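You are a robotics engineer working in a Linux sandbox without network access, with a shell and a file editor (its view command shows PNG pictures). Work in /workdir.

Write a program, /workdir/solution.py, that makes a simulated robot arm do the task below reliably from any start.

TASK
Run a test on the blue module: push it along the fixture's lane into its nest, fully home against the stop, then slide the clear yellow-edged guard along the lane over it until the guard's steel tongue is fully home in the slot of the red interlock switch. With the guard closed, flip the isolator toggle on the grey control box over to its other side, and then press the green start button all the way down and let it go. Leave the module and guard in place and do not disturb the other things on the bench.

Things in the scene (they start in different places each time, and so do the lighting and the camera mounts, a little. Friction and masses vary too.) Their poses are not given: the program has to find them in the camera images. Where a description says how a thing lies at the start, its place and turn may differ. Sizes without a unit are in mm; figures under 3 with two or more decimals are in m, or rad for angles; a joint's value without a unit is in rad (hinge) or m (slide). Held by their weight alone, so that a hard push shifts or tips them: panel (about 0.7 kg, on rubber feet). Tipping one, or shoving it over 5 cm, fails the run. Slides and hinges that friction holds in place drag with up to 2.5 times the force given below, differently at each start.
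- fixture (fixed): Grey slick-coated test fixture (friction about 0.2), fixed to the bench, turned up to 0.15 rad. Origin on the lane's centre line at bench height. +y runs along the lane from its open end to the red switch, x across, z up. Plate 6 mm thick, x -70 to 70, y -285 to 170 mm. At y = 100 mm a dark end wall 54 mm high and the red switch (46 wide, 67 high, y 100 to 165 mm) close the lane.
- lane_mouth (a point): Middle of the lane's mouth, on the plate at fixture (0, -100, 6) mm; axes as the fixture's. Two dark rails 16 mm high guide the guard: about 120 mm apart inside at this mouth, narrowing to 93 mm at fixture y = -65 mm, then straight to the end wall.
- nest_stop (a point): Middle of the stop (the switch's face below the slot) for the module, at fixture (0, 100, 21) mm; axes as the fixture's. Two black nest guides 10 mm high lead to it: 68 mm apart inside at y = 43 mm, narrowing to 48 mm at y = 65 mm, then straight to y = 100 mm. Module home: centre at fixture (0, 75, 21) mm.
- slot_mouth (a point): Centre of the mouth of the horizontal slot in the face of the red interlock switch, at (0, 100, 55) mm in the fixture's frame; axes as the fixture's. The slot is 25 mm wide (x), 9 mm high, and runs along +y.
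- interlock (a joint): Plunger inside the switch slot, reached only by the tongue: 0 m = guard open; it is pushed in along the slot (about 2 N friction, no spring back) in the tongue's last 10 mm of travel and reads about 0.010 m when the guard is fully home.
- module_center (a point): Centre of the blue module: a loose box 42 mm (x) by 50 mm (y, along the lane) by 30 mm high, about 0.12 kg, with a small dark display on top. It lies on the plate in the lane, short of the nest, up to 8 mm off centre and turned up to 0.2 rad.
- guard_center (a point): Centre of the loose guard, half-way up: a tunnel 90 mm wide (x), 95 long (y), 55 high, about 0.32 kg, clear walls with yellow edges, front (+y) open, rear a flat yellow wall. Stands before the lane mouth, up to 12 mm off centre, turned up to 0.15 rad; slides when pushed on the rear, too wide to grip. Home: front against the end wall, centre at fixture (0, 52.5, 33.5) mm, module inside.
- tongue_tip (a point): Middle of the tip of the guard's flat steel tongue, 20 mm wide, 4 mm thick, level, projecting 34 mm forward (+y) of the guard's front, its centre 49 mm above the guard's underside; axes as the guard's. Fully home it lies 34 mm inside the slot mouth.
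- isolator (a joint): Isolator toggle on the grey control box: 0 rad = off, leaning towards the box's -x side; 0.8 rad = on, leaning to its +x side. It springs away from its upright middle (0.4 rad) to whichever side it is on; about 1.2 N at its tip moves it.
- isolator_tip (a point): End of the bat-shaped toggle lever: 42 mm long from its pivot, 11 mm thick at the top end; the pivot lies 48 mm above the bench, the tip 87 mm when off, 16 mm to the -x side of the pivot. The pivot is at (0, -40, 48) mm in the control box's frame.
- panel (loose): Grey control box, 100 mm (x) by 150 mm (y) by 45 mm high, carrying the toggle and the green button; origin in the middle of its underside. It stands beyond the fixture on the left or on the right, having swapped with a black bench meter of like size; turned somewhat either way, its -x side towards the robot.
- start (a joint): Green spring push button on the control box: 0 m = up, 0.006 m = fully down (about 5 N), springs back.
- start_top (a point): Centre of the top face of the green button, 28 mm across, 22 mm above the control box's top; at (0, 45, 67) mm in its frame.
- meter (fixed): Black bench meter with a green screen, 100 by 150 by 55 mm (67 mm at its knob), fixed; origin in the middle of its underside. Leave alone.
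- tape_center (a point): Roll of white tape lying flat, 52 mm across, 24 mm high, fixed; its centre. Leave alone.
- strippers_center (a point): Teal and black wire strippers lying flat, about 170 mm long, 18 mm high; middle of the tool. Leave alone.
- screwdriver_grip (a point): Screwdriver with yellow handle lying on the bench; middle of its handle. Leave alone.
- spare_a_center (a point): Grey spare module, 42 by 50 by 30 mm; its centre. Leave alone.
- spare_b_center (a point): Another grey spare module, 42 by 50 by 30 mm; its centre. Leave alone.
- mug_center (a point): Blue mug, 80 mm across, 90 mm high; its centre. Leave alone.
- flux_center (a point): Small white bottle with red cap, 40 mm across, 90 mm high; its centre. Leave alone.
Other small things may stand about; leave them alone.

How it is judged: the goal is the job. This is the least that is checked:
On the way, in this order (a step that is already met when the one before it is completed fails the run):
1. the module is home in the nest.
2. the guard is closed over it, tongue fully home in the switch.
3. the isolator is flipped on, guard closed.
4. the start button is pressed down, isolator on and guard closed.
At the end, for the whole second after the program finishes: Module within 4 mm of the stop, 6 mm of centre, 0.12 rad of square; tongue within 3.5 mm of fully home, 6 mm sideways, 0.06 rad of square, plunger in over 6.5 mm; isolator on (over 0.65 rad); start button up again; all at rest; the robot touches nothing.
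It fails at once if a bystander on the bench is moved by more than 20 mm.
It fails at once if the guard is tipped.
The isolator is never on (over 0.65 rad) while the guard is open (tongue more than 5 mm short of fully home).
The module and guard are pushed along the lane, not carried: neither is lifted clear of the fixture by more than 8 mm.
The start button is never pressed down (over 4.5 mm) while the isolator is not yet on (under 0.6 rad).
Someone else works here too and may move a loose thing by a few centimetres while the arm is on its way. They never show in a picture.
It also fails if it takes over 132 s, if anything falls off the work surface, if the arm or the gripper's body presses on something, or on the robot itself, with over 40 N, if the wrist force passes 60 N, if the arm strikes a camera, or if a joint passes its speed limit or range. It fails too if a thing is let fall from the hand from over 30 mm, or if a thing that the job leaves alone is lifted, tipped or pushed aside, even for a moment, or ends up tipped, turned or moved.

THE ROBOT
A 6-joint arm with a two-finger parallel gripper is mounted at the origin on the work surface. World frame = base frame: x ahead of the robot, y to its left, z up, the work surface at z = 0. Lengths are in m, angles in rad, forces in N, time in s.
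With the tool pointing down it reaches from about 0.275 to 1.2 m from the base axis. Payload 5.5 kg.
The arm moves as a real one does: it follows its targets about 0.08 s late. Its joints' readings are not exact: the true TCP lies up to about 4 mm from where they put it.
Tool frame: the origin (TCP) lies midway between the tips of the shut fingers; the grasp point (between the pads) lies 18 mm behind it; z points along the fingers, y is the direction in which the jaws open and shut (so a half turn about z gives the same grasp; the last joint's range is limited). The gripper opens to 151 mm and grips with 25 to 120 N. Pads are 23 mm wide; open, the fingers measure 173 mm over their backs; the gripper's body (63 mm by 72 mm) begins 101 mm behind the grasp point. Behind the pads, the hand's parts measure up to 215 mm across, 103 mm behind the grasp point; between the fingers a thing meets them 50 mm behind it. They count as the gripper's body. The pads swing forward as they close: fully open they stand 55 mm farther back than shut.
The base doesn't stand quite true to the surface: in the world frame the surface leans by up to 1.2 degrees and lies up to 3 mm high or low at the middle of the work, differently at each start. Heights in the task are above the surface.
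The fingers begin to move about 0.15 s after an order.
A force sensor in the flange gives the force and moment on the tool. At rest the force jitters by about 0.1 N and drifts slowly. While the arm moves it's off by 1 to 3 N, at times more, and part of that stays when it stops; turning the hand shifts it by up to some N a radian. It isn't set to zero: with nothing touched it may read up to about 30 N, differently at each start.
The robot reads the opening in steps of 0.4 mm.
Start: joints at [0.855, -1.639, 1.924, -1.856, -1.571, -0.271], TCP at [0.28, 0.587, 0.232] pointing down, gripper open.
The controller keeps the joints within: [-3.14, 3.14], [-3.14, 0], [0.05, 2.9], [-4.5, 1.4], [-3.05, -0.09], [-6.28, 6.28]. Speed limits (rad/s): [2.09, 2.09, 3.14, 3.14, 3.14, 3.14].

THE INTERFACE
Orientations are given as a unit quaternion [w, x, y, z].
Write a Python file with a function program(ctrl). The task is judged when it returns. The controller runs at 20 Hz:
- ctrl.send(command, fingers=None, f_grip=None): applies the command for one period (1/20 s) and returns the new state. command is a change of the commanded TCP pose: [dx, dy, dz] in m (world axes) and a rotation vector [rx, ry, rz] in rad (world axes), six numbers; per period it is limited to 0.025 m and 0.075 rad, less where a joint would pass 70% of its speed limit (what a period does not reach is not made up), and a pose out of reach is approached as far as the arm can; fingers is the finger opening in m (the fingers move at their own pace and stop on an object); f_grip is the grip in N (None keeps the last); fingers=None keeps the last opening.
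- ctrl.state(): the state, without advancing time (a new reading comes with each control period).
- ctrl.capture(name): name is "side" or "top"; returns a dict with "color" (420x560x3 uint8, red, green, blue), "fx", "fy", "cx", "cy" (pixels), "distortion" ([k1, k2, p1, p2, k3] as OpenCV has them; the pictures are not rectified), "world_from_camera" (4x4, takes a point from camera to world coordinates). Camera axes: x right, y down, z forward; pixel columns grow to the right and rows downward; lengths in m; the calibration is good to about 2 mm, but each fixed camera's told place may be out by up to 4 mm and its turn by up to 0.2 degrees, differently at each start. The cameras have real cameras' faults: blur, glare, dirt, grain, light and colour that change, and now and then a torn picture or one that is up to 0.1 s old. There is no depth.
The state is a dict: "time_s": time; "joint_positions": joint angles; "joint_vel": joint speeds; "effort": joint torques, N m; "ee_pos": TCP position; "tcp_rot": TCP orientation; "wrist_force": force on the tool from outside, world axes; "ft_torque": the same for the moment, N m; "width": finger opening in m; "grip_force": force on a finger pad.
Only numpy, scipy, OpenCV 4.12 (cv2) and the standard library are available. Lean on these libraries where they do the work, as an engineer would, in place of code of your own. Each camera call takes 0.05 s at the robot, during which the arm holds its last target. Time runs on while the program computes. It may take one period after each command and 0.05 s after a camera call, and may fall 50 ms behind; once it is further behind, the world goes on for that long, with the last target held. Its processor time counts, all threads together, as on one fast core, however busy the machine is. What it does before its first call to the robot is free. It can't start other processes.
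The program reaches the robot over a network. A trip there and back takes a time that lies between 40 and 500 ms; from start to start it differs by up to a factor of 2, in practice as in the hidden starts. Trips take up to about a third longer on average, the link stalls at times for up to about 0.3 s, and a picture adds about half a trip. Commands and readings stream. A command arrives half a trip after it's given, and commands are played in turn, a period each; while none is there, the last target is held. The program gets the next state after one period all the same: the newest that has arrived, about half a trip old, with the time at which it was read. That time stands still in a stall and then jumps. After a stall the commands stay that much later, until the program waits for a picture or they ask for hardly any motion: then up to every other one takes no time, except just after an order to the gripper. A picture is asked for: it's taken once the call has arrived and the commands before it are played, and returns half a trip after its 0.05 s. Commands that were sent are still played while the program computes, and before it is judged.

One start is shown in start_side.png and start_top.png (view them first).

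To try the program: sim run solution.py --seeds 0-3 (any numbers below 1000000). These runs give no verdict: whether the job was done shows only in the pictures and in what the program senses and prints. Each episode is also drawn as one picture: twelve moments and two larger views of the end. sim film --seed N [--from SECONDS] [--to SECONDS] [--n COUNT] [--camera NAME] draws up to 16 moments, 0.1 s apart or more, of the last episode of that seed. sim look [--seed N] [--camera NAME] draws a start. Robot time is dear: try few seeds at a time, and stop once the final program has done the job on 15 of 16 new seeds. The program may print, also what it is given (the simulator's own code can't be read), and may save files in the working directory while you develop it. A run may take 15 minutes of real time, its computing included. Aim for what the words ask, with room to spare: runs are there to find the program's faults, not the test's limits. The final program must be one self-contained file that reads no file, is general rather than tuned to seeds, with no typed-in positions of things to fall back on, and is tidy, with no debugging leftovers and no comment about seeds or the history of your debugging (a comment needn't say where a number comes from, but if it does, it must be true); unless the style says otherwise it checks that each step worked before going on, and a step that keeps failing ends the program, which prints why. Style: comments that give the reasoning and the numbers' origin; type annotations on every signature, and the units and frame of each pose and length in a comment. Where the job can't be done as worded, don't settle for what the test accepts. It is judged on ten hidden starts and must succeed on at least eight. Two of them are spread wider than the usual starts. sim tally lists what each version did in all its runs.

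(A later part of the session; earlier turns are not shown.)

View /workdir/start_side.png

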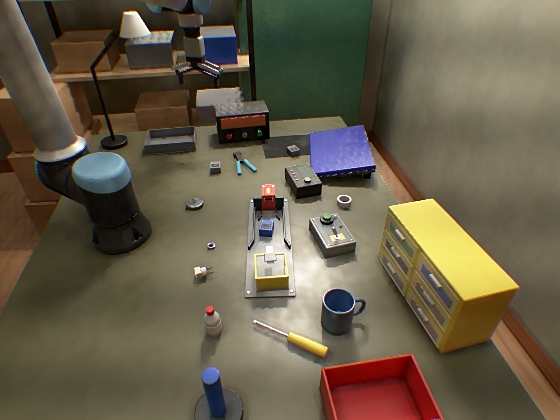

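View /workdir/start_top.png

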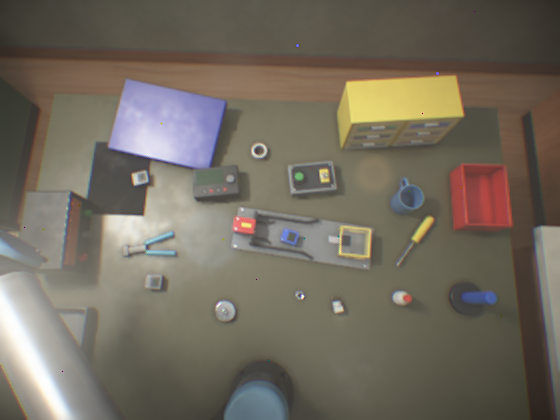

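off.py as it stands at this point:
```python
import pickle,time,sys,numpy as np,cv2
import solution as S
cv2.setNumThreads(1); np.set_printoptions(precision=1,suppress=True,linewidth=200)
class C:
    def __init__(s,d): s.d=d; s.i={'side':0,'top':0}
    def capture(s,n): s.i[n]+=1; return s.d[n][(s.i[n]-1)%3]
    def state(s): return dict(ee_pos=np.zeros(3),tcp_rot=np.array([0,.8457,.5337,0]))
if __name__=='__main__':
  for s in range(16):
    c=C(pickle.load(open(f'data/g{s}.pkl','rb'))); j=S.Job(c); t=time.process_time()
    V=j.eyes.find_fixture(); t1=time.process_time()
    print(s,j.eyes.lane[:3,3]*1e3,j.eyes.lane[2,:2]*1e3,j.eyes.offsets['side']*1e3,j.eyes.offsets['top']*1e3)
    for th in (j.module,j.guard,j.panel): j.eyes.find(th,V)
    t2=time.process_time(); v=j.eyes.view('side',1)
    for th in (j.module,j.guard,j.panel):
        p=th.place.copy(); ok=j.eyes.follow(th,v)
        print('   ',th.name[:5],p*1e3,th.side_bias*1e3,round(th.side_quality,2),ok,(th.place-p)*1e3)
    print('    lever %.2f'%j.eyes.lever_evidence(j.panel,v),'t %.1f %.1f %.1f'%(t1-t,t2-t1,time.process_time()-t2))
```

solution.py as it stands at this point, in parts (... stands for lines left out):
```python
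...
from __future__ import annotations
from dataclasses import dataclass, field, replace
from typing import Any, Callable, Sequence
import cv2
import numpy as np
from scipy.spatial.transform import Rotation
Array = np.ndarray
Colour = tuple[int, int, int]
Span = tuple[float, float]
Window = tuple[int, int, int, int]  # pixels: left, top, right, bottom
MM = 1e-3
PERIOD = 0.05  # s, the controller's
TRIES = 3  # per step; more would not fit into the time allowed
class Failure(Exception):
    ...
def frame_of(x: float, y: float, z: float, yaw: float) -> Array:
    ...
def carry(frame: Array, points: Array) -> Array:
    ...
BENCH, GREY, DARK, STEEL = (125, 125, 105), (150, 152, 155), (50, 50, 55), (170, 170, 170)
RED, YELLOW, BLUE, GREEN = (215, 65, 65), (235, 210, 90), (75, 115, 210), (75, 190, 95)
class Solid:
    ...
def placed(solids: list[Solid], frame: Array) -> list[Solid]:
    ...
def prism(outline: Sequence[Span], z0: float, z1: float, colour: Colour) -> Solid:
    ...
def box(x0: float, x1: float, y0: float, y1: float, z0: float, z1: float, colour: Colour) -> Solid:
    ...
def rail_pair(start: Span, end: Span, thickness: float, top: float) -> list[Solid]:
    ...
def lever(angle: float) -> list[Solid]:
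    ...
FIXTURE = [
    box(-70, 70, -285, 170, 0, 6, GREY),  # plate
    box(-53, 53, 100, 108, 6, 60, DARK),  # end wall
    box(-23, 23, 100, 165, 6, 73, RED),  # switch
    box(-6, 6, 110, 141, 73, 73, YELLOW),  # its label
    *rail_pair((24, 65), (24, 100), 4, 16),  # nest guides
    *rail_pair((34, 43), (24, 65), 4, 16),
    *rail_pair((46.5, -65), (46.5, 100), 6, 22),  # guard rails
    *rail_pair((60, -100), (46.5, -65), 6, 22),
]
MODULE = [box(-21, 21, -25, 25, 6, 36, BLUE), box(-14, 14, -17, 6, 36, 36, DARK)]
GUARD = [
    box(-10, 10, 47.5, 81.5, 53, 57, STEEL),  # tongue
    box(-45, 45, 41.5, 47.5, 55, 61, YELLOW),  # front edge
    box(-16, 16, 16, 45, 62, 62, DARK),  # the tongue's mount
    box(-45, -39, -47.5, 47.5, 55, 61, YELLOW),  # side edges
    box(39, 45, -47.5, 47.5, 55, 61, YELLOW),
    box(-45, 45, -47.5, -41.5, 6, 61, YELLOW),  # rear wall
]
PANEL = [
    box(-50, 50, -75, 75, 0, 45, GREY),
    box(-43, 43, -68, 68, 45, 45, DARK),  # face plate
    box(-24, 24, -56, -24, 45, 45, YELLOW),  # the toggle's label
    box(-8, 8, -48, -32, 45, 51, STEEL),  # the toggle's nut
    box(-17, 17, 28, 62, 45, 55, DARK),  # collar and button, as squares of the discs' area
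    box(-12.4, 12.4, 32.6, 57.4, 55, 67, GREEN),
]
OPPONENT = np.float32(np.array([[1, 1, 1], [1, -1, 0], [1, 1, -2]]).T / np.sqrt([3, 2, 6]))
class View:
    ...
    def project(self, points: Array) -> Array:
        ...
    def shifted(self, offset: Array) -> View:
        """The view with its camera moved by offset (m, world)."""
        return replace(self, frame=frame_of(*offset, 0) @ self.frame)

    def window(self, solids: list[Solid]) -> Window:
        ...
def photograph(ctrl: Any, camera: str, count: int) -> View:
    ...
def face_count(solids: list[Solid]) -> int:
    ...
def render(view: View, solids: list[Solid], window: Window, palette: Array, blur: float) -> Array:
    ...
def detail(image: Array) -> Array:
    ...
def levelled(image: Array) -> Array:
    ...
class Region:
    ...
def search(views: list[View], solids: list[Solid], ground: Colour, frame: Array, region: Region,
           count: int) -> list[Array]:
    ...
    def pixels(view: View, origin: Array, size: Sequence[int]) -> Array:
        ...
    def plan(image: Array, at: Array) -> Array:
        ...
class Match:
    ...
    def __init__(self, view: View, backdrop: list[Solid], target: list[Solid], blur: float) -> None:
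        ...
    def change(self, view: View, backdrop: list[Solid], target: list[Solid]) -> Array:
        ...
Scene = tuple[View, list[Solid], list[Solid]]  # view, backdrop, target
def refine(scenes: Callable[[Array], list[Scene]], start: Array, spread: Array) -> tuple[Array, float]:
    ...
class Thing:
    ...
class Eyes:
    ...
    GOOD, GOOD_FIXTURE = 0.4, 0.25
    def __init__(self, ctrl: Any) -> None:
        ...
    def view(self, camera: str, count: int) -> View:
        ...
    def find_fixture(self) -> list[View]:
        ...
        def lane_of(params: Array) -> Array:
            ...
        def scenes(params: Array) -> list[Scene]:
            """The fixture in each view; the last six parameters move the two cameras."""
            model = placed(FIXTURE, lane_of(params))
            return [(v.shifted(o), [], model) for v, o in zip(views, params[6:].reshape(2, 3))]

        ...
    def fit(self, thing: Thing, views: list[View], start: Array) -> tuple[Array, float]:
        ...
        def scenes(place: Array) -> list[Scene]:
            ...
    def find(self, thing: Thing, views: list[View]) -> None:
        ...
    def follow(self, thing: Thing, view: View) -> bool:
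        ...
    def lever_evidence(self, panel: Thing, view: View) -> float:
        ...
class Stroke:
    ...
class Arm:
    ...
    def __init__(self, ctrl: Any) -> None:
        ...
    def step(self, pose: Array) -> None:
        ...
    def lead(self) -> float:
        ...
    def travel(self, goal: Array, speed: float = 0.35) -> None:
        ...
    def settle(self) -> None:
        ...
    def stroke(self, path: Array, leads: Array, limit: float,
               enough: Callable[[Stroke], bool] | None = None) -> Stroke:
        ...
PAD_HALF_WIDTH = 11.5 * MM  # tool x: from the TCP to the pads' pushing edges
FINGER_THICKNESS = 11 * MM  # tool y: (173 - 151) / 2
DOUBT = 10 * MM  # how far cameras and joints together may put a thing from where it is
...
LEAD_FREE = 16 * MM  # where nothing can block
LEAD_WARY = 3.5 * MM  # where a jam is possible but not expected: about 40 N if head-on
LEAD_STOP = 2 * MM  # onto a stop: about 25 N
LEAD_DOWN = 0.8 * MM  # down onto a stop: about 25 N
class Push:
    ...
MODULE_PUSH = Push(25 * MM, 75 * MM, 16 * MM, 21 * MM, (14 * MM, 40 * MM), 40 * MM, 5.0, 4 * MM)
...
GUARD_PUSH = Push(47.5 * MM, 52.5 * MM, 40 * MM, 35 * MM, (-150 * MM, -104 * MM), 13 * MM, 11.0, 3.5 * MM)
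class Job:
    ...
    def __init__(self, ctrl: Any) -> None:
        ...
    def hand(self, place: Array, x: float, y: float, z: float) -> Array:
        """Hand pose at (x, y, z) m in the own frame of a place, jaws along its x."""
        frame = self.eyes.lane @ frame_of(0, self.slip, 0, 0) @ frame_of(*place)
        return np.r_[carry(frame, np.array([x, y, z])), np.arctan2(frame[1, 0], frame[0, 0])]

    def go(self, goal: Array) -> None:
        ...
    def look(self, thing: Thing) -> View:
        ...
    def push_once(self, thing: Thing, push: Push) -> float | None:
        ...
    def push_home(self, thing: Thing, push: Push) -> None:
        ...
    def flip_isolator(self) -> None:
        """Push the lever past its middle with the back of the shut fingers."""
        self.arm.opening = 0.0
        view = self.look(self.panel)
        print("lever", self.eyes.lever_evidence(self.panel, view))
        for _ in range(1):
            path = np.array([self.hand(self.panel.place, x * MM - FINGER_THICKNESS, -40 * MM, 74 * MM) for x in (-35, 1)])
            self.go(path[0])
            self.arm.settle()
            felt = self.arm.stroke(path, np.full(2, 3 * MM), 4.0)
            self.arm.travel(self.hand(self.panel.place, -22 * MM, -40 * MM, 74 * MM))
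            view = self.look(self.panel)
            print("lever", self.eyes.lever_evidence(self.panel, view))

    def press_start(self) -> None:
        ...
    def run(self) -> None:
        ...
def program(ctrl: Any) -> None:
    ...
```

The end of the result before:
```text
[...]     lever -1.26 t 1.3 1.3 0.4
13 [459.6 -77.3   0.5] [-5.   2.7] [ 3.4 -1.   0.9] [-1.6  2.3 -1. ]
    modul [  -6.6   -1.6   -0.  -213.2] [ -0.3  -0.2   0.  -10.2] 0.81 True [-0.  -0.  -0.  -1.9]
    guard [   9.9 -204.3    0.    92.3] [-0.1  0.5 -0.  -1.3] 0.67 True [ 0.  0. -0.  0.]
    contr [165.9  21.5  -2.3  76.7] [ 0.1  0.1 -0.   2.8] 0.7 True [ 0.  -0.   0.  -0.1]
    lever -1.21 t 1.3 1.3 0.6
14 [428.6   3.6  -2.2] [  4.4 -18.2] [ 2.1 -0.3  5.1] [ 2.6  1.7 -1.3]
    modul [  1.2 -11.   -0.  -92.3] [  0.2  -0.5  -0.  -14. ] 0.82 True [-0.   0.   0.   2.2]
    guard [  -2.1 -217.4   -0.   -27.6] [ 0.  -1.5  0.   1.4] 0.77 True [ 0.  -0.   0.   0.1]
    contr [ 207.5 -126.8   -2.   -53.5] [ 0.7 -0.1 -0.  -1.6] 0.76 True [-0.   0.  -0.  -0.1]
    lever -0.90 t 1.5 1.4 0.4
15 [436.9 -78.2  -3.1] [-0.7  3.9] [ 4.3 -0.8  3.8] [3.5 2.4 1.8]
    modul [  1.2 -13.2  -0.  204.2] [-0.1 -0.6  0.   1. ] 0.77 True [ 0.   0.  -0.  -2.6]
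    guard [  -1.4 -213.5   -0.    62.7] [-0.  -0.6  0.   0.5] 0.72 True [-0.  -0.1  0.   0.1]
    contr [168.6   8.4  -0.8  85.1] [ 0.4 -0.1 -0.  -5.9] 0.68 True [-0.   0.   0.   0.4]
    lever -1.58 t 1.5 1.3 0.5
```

```bash
cd /workdir; export OMP_NUM_THREADS=1 OPENBLAS_NUM_THREADS=1; python3 - <<'E'
s=open('solution.py').read()
s=s.replace('''        """The view with its camera moved by offset (m, world)."""
        return replace(self, frame=frame_of(*offset, 0) @ self.frame)''','''        """The view of a camera to which all things appear moved by offset (m, world)."""
        return replace(self, frame=frame_of(*-offset, 0) @ self.frame)''')
s=s.replace("the last six parameters move the two cameras.","the last six parameters are the cameras' offsets.")
open('solution.py','w').write(s)
E
python3 off.py | grep -E '^[0-9]'
cat > harness.txt <<'E'

import pickle as _p
_LOG={'strokes':[],'shots':[],'events':[]}
def _save(): _p.dump(_LOG,open('/workdir/data/run_last.pkl','wb'))
_os=Arm.stroke
def _stroke(self,path,leads,limit,*a,**k):
    t=self.state['time_s']; r=_os(self,path,leads,limit,*a,**k)
    _LOG['strokes'].append((path,r.positions,r.forces,r.blocked))
    print(f"  [{t:.1f}-{self.state['time_s']:.1f}] stroke lag {self.lag:.2f} blocked {r.blocked} len {np.linalg.norm(r.positions[-1]-path[0,:3])*1e3:.1f} F {r.forces[-1].round(1)}")
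    return r
Arm.stroke=_stroke
_ol=Job.look
def _look(self,th,*a,**k):
    p=th.place.copy(); t=self.arm.state['time_s']; v=_ol(self,th,*a,**k)
    print(f"  [{t:.1f}-{self.arm.ctrl.state()['time_s']:.1f}] look {th.name} {(th.place*1e3).round(1)} change {((th.place-p)*1e3).round(1)}")
    return v
Job.look=_look
_op=program
class _W:
    def __init__(s,c): s.c=c; s.send=c.send; s.state=c.state
    def capture(s,n):
        r=s.c.capture(n); _LOG['shots'].append((n,r)); return r
def program(ctrl):
    try: _op(_W(ctrl))
    finally: _save()
E
cat > dev.sh <<'E'
cat solution.py harness.txt > dev.py
for s in "$@"; do rm -f data/run_last.pkl; sim run dev.py --seeds $s; mv data/run_last.pkl data/run_$s.pkl; done
E
bash dev.sh 1
```

```text
0 [495.1  96.2   1.4] [ 0.4 11.7] [-2.8 -0.2  1.1] [2.8 0.2 1. ]
1 [471.9  75.1  -3.3] [-9.5  7.8] [ 1.2 -0.9 -3.5] [-1.2  0.9 -1.3]
2 [425.4 -75.1  -1.7] [10.4  3.3] [-1.2  2.8 -1.3] [ 1.2 -2.8 -1.2]
3 [490.3  -4.5  -2. ] [18.2 -1.5] [ 0.5  0.5 -3.6] [-0.5 -0.5  0.7]
4 [464.5  87.4   0.8] [0.2 2.4] [-0.7  1.3  0.3] [ 0.7 -1.3  0.9]
5 [483.1  33.4  -0.9] [ 8.6 10.5] [-0.5  2.5  1.6] [ 0.5 -2.5 -2.9]
6 [480.3  58.9   0.4] [-7.  6.] [1.6 1.8 1.4] [-1.6 -1.8 -0.9]
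7 [508. -97.   0.] [12.9 10.5] [-0.9  1.9 -0.1] [ 0.9 -1.9  0.1]
8 [451.3 -46.5  -1.7] [9.2 2.2] [-1.   0.1 -2.2] [ 1.  -0.1 -0.2]
9 [496.7  28.6  -1.2] [-1.7 -1.6] [-4.8  0.4 -0.7] [ 4.8 -0.4 -1. ]
10 [432.3   7.8   0.4] [-12.5  11.5] [-2.1  3.2  2.4] [ 2.1 -3.3 -1.8]
11 [473.3 -20.6  -1.3] [ 7.2 -4. ] [ 1.1  0.4 -0.1] [-1.1 -0.4 -1.7]
12 [445.4 -40.9  -0.7] [13. -1.] [-3.2  1.3 -1.6] [ 3.2 -1.3  0.6]
13 [458.7 -78.1   0.3] [-5.   2.4] [-2.5  1.5 -0.5] [ 2.5 -1.5  1. ]
14 [426.3   2.5  -2.3] [  4.4 -18.9] [ 0.2  0.6 -4.5] [-0.2 -0.6  1.2]
15 [433.  -79.3  -3.4] [-0.7  3.1] [-0.5  1.3 -3. ] [ 0.5 -1.3 -1.8]
seed 1: ran (80.57 s, 0.78 s of it while the program computed)
  peaks (forces smoothed over 0.04 s; joint_speed as a share of its limit): {'wrist_N': 22.21, 'joint_speed': 0.35}
  printed:
      [0.0-9.0] look module [ 3.8 -4.4  0.  47. ] change [-0.1  0.2  0.  -4.9]
      [11.5-24.5] stroke lag 0.58 blocked True len 84.6 F [ 0.8 -5.2 -0.9]
      [24.7-26.8] look module [ -1.2  71.4  -0.  -42.4] change [ -1.2   4.4  -0.  -42.4]
    module: seen at x -1.2 mm, y 71.4 mm, yaw -0.042 rad; stop felt at y 67.0 mm
      [26.0-29.3] look guard [   8.7 -209.1    0.  -131.2] change [ 0.   0.1 -0.   3.4]
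      [31.9-55.8] stroke lag 0.58 blocked True len 267.0 F [  2.2 -10.6  -3. ]
      [56.0-58.2] look guard [-0.5 51.4 -0.  -5.9] change [-0.5 -1.  -0.  -5.9]
    guard: seen at x -0.5 mm, y 51.4 mm, yaw -0.006 rad; stop felt at y 52.4 mm
      [57.4-61.1] look control box [ 155.8 -278.1   -0.5  -10.7] change [-0.   0.  -0.   1.3]
    lever -1.341092040518168
      [63.5-66.9] stroke lag 0.59 blocked True len 14.2 F [-3.3 -0.   2.7]
      [67.2-69.2] look control box [ 155.8 -278.1   -0.5  -11.3] change [ 0.   0.  -0.  -0.6]
    lever -1.3433235740659515
      [71.6-73.2] stroke lag 0.59 blocked True len 5.2 F [-0.5  0.8  1.8]
      [73.2-77.0] stroke lag 0.59 blocked True len 2.8 F [-4.3  2.1 10.2]
    done
seed 1 drawn, picture: /workdir/pics/film_19_1.png
1 run
```

```bash
cd /workdir; cat > tr.py <<'E'
import pickle,sys,numpy as np,cv2
seeds=sys.argv[1:]; rows=[]
for s in seeds:
    L=pickle.load(open(f'data/run_{s}.pkl','rb')); t=[]
    for path,P,F,b in (L['strokes']+[None and 0]*0)[:6]:
        d=path[-1,:3]-path[0,:3]; n=np.linalg.norm(d); d/=n; x=(P-path[0,:3])@d
        im=np.full((260,330,3),255,np.uint8)
        for f in range(-4,13,2): cv2.line(im,(0,int(200-f*15)),(330,int(200-f*15)),(0,0,0) if f==0 else (225,)*3)
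        for k in np.arange(0,n,0.01 if n>.05 else .005): cv2.line(im,(int(k/n*325),0),(int(k/n*325),260),(225,)*3)
        e=np.cross(d,[0,0,1]) if abs(d[2])<.9 else np.array([1.,0,0]); e2=np.cross(e,d)
        for v,c in((e,(0,170,0)),(e2,(255,120,0)),(-d,(0,0,255))):
            cv2.polylines(im,[np.c_[x/n*325,200-F@v*15].astype(np.int32)],False,c)
        cv2.putText(im,f'{s} {n*1e3:.0f}mm',(3,14),0,.5,(0,0,0)); cv2.line(im,(0,0),(0,260),(0,0,0)); t.append(im)
    rows.append(np.hstack(t+[t[0]*0]*(6-len(t))))
cv2.imwrite('pics/tr.png',np.vstack(rows))
E
python3 tr.py 1; sim film --seed 1 --from 63 --to 78 --n 16 --camera side
```

View /workdir/pics/tr.png

View /workdir/pics/film_19_1.png

```text
picture: /workdir/pics/part_0_1.png
```

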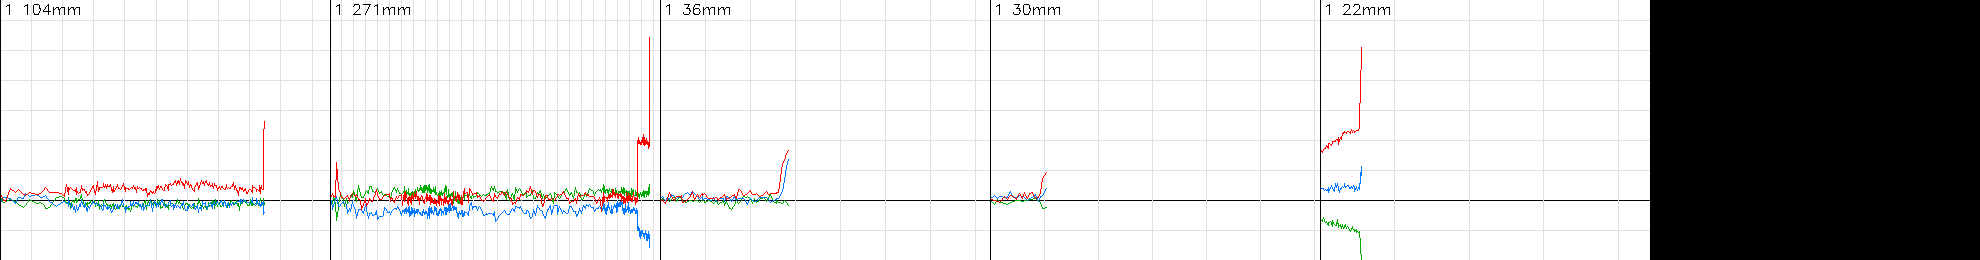

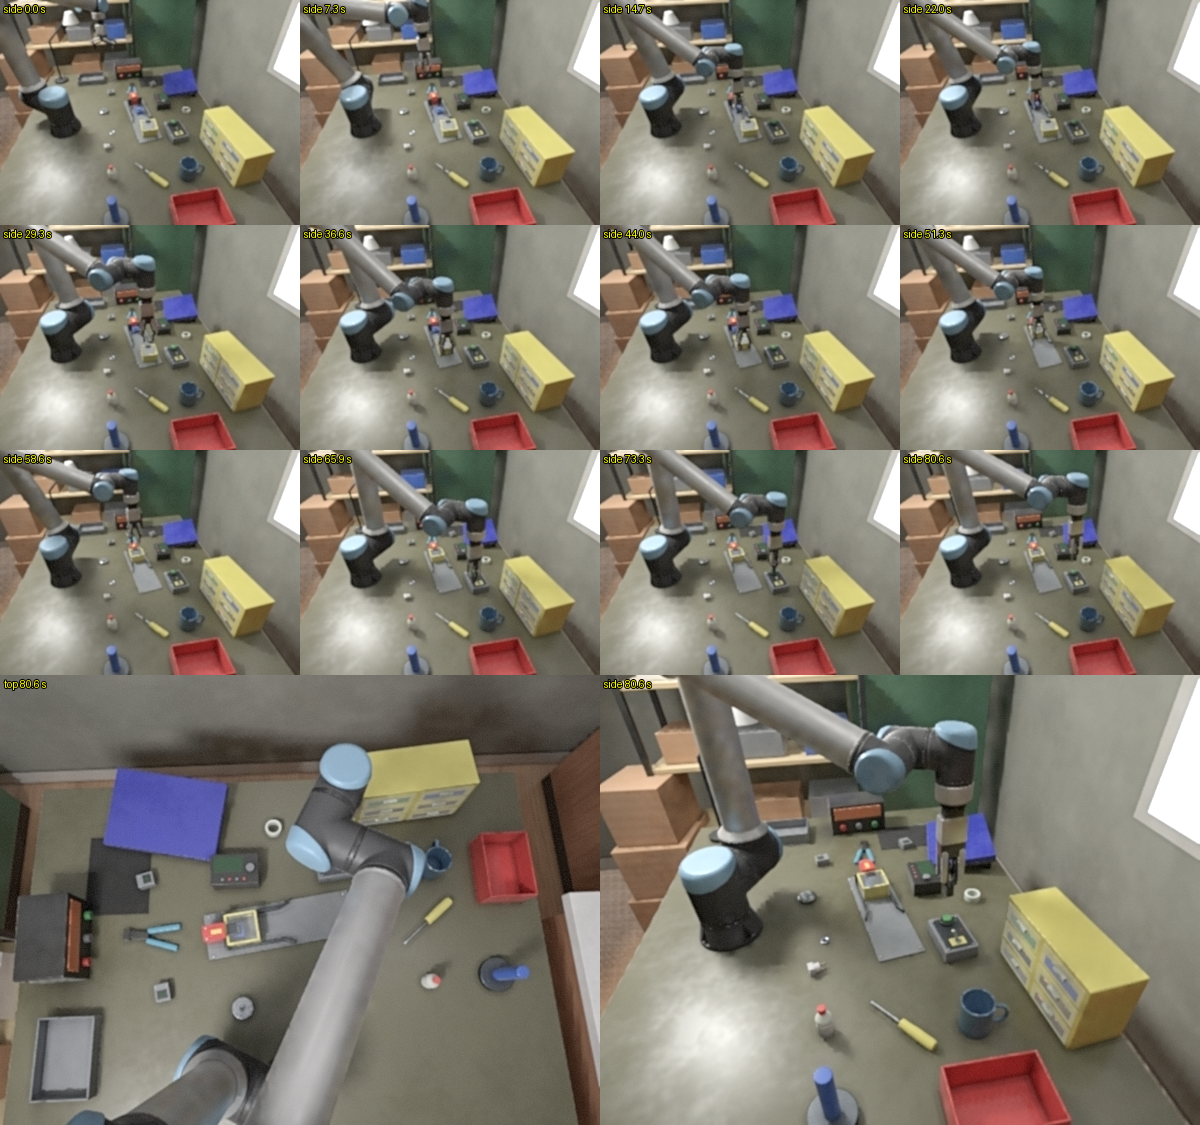

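```bash
cd /workdir; python3 - <<'E'
s=open('solution.py').read()
s=s.replace("frame_of(0, self.slip, 0, 0)","frame_of(0, self.slip, 5 * MM, 0)")
s=s.replace("-40 * MM, 74 * MM) for x in (-35, 1)])","-40 * MM, z * MM) for x, z in ((-35, 66), (-27, 66), (1, 78))])")
s=s.replace("np.full(2, 3 * MM), 4.0)","np.full(3, 3 * MM), 5.0)")
s=s.replace("-22 * MM, -40 * MM, 74 * MM))","-16 * MM, -40 * MM, 78 * MM))")
s=s.replace('''            print("lever", self.eyes.lever_evidence(self.panel, view))

''','''            print("lever", self.eyes.lever_evidence(self.panel, view))
            if self.eyes.lever_evidence(self.panel, view) < 0: raise Failure("lever")

''')
open('solution.py','w').write(s)
h=open('harness.txt').read()
h=h.replace("F {r.forces","end {r.positions[-1].round(4)} F {r.forces")
open('harness.txt','w').write(h)
E
bash dev.sh 2 3 4 10; python3 tr.py 2 3 4 10
```

View /workdir/pics/tr.png

```text
seed 2: ran (84.6 s, 1.47 s of it while the program computed)
  peaks (forces smoothed over 0.04 s; joint_speed as a share of its limit): {'wrist_N': 19.75, 'joint_speed': 0.42}
  printed:
      [0.0-9.8] look module [   2.    -6.4   -0.  -187.3] change [ 0.   0.2 -0.  -1.3]
      [12.2-24.9] stroke lag 0.54 blocked True len 87.1 end [ 0.4292 -0.0438  0.0247] F [-0.1 -5.7 -0.4]
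      [25.2-27.2] look module [ 2.2 74.4  0.  -5. ] change [ 2.2  6.2  0.  -5. ]
    module: seen at x 2.2 mm, y 74.4 mm, yaw -0.005 rad; stop felt at y 68.2 mm
      [26.5-29.7] look guard [  -3.9 -212.9   -0.   -99.6] change [ 0.2  0.1 -0.  -1.7]
      [32.2-55.9] stroke lag 0.55 blocked True len 270.8 end [ 0.4236 -0.089   0.0388] F [ -0.4 -11.3  -1.4]
      [56.1-58.3] look guard [-2.1 51.  -0.  -3.1] change [-2.1 -1.  -0.  -3.1]
    guard: seen at x -2.1 mm, y 51.0 mm, yaw -0.003 rad; stop felt at y 51.9 mm
      [57.5-60.5] look control box [169.  -25.4  -2.   60.6] change [ 0.  -0.   0.   0.5]
    lever -1.6970824905606336
      [63.0-70.4] stroke lag 0.53 blocked False len 37.7 end [ 0.5756 -0.1678  0.0807] F [-0.4  0.3 -0.1]
      [70.7-72.6] look control box [169.  -25.5  -2.   60.8] change [ 0.  -0.1  0.   0.2]
    lever 1.634573724013642
      [75.0-78.2] stroke lag 0.53 blocked True len 14.8 end [ 0.5913 -0.0837  0.0683] F [-0.7  0.6  1.8]
      [78.2-81.0] stroke lag 0.53 blocked True len 2.0 end [ 0.5915 -0.0837  0.0631] F [-4.1  2.6 10.3]
    done
seed 2 drawn, picture: /workdir/pics/film_20_2.png
1 run
seed 3: ran (84.39 s, 1.21 s of it while the program computed)
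  peaks (forces smoothed over 0.04 s; joint_speed as a share of its limit): {'wrist_N': 19.08, 'joint_speed': 0.37}
  printed:
      [0.0-9.5] look module [  3.9 -20.3   0.  -33.1] change [-0.  -0.1  0.  -6.7]
      [11.8-26.3] stroke lag 0.53 blocked True len 108.4 end [0.4883 0.034  0.0241] F [ 1.1 -5.  -0.2]
      [26.6-28.5] look module [  0.9  73.    0.  -63.1] change [  0.9  -2.1   0.  -63.1]
    module: seen at x 0.9 mm, y 73.0 mm, yaw -0.063 rad; stop felt at y 75.1 mm
      [27.9-31.0] look guard [  -1.8 -211.8    0.   116.5] change [ 0.2  0.2 -0.   1. ]
      [33.5-55.2] stroke lag 0.52 blocked True len 269.5 end [ 0.4902 -0.0114  0.0384] F [  1.1 -11.3  -1.6]
      [55.5-57.6] look guard [  1.4  53.   -0.  -21.2] change [  1.4   1.   -0.  -21.2]
    guard: seen at x 1.4 mm, y 53.0 mm, yaw -0.021 rad; stop felt at y 52.1 mm
      [56.9-59.7] look control box [169.1 -39.2  -0.6 271.3] change [ 0.1  0.  -0.   3. ]
    lever -1.1521350305809257
      [62.2-69.3] stroke lag 0.50 blocked False len 37.5 end [ 0.6621 -0.0776  0.0836] F [-0.3 -0.2 -0.4]
      [69.6-71.6] look control box [169.2 -39.3  -0.6 271.6] change [ 0.1 -0.1  0.   0.3]
    lever 1.3231298523903112
      [74.0-77.1] stroke lag 0.50 blocked True len 15.0 end [0.6458 0.0063 0.0704] F [-0.6  0.6  2. ]
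      [77.1-80.8] stroke lag 0.50 blocked True len 3.0 end [0.6462 0.0064 0.0644] F [-4.   1.9 10.2]
    done
seed 3 drawn, picture: /workdir/pics/film_21_3.png
1 run
seed 4: ran (84.89 s, 0.99 s of it while the program computed)
  peaks (forces smoothed over 0.04 s; joint_speed as a share of its limit): {'wrist_N': 22.36, 'joint_speed': 0.35}
  printed:
      [0.0-9.0] look module [-2.4 -8.1  0.  41.8] change [ 0.  -0.1 -0.  -0.2]
      [11.4-25.0] stroke lag 0.54 blocked True len 94.0 end [0.4646 0.1237 0.027 ] F [ 0.1 -5.1 -0.6]
      [25.3-27.3] look module [  0.6  73.4  -0.  -48.4] change [  0.6   0.5  -0.  -48.4]
    module: seen at x 0.6 mm, y 73.4 mm, yaw -0.048 rad; stop felt at y 72.9 mm
      [26.6-29.9] look guard [  -9.8 -217.9    0.   -35.3] change [-0.1  0.   0.   0.8]
      [32.4-55.5] stroke lag 0.55 blocked True len 276.3 end [0.4645 0.0784 0.0409] F [  0.8 -10.9  -3.1]
      [55.8-57.9] look guard [-0.9 53.8  0.  -5.6] change [-0.9  1.6  0.  -5.6]
    guard: seen at x -0.9 mm, y 53.8 mm, yaw -0.006 rad; stop felt at y 52.2 mm
      [57.2-60.4] look control box [ 190.1 -161.3   -0.7  266.5] change [ 0.1 -0.1  0.  -0.9]
    lever -1.3513666486333766
      [62.9-70.3] stroke lag 0.53 blocked False len 37.5 end [ 0.6545 -0.1184  0.0824] F [-0.4 -0.3 -0.5]
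      [70.5-72.5] look control box [ 190.2 -161.3   -0.7  267. ] change [0.1 0.  0.  0.4]
    lever 0.8771920646919268
      [74.8-77.8] stroke lag 0.53 blocked True len 13.2 end [ 0.6425 -0.0336  0.0716] F [-1.1  0.5  1.7]
      [77.8-81.3] stroke lag 0.53 blocked True len 2.8 end [ 0.6426 -0.0336  0.0657] F [-4.8  0.9  9.9]
    done
seed 4 drawn, picture: /workdir/pics/film_22_4.png
1 run
seed 10: ran (89.78 s, 1.57 s of it while the program computed)
  peaks (forces smoothed over 0.04 s; joint_speed as a share of its limit): {'wrist_N': 23.15, 'joint_speed': 0.4}
  printed:
      [0.0-10.1] look module [  -5.1   -5.     0.  -116.1] change [-0.   0.1 -0.   3.1]
      [12.5-26.2] stroke lag 0.58 blocked True len 86.7 end [0.4372 0.039  0.0267] F [-0.2 -5.1 -0.9]
      [26.5-28.7] look module [  1.1  71.8  -0.  -45.3] change [  1.1   3.4  -0.  -45.3]
    module: seen at x 1.1 mm, y 71.8 mm, yaw -0.045 rad; stop felt at y 68.4 mm
      [27.8-31.4] look guard [   8.2 -224.     0.  -115.6] change [ 0.3 -0.  -0.   4.2]
      [34.0-58.6] stroke lag 0.59 blocked True len 281.9 end [ 0.431  -0.0059  0.0404] F [ -1.  -12.1  -2.1]
      [58.9-61.1] look guard [-1.5 50.  -0.  -3.8] change [-1.5 -2.3 -0.  -3.8]
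    guard: seen at x -1.5 mm, y 50.0 mm, yaw -0.004 rad; stop felt at y 52.3 mm
      [60.3-63.7] look control box [ 169.8 -206.2    2.  -155.5] change [ 0.  0.  0. -1.]
    lever -1.0368682592526557
      [66.2-74.4] stroke lag 0.59 blocked False len 37.5 end [ 0.5487 -0.2636  0.0808] F [-0.3  0.  -0.3]
      [74.7-76.7] look control box [ 169.9 -206.3    2.  -152.5] change [ 0.1 -0.1  0.   3. ]
    lever 1.1753522911214014
      [79.1-82.5] stroke lag 0.59 blocked True len 14.1 end [ 0.5837 -0.1854  0.0694] F [-0.7  0.2  2.2]
      [82.5-86.1] stroke lag 0.59 blocked True len 2.5 end [ 0.5838 -0.1855  0.0638] F [-4.2  2.5 11. ]
    done
seed 10 drawn, picture: /workdir/pics/film_23_10.png
1 run
```

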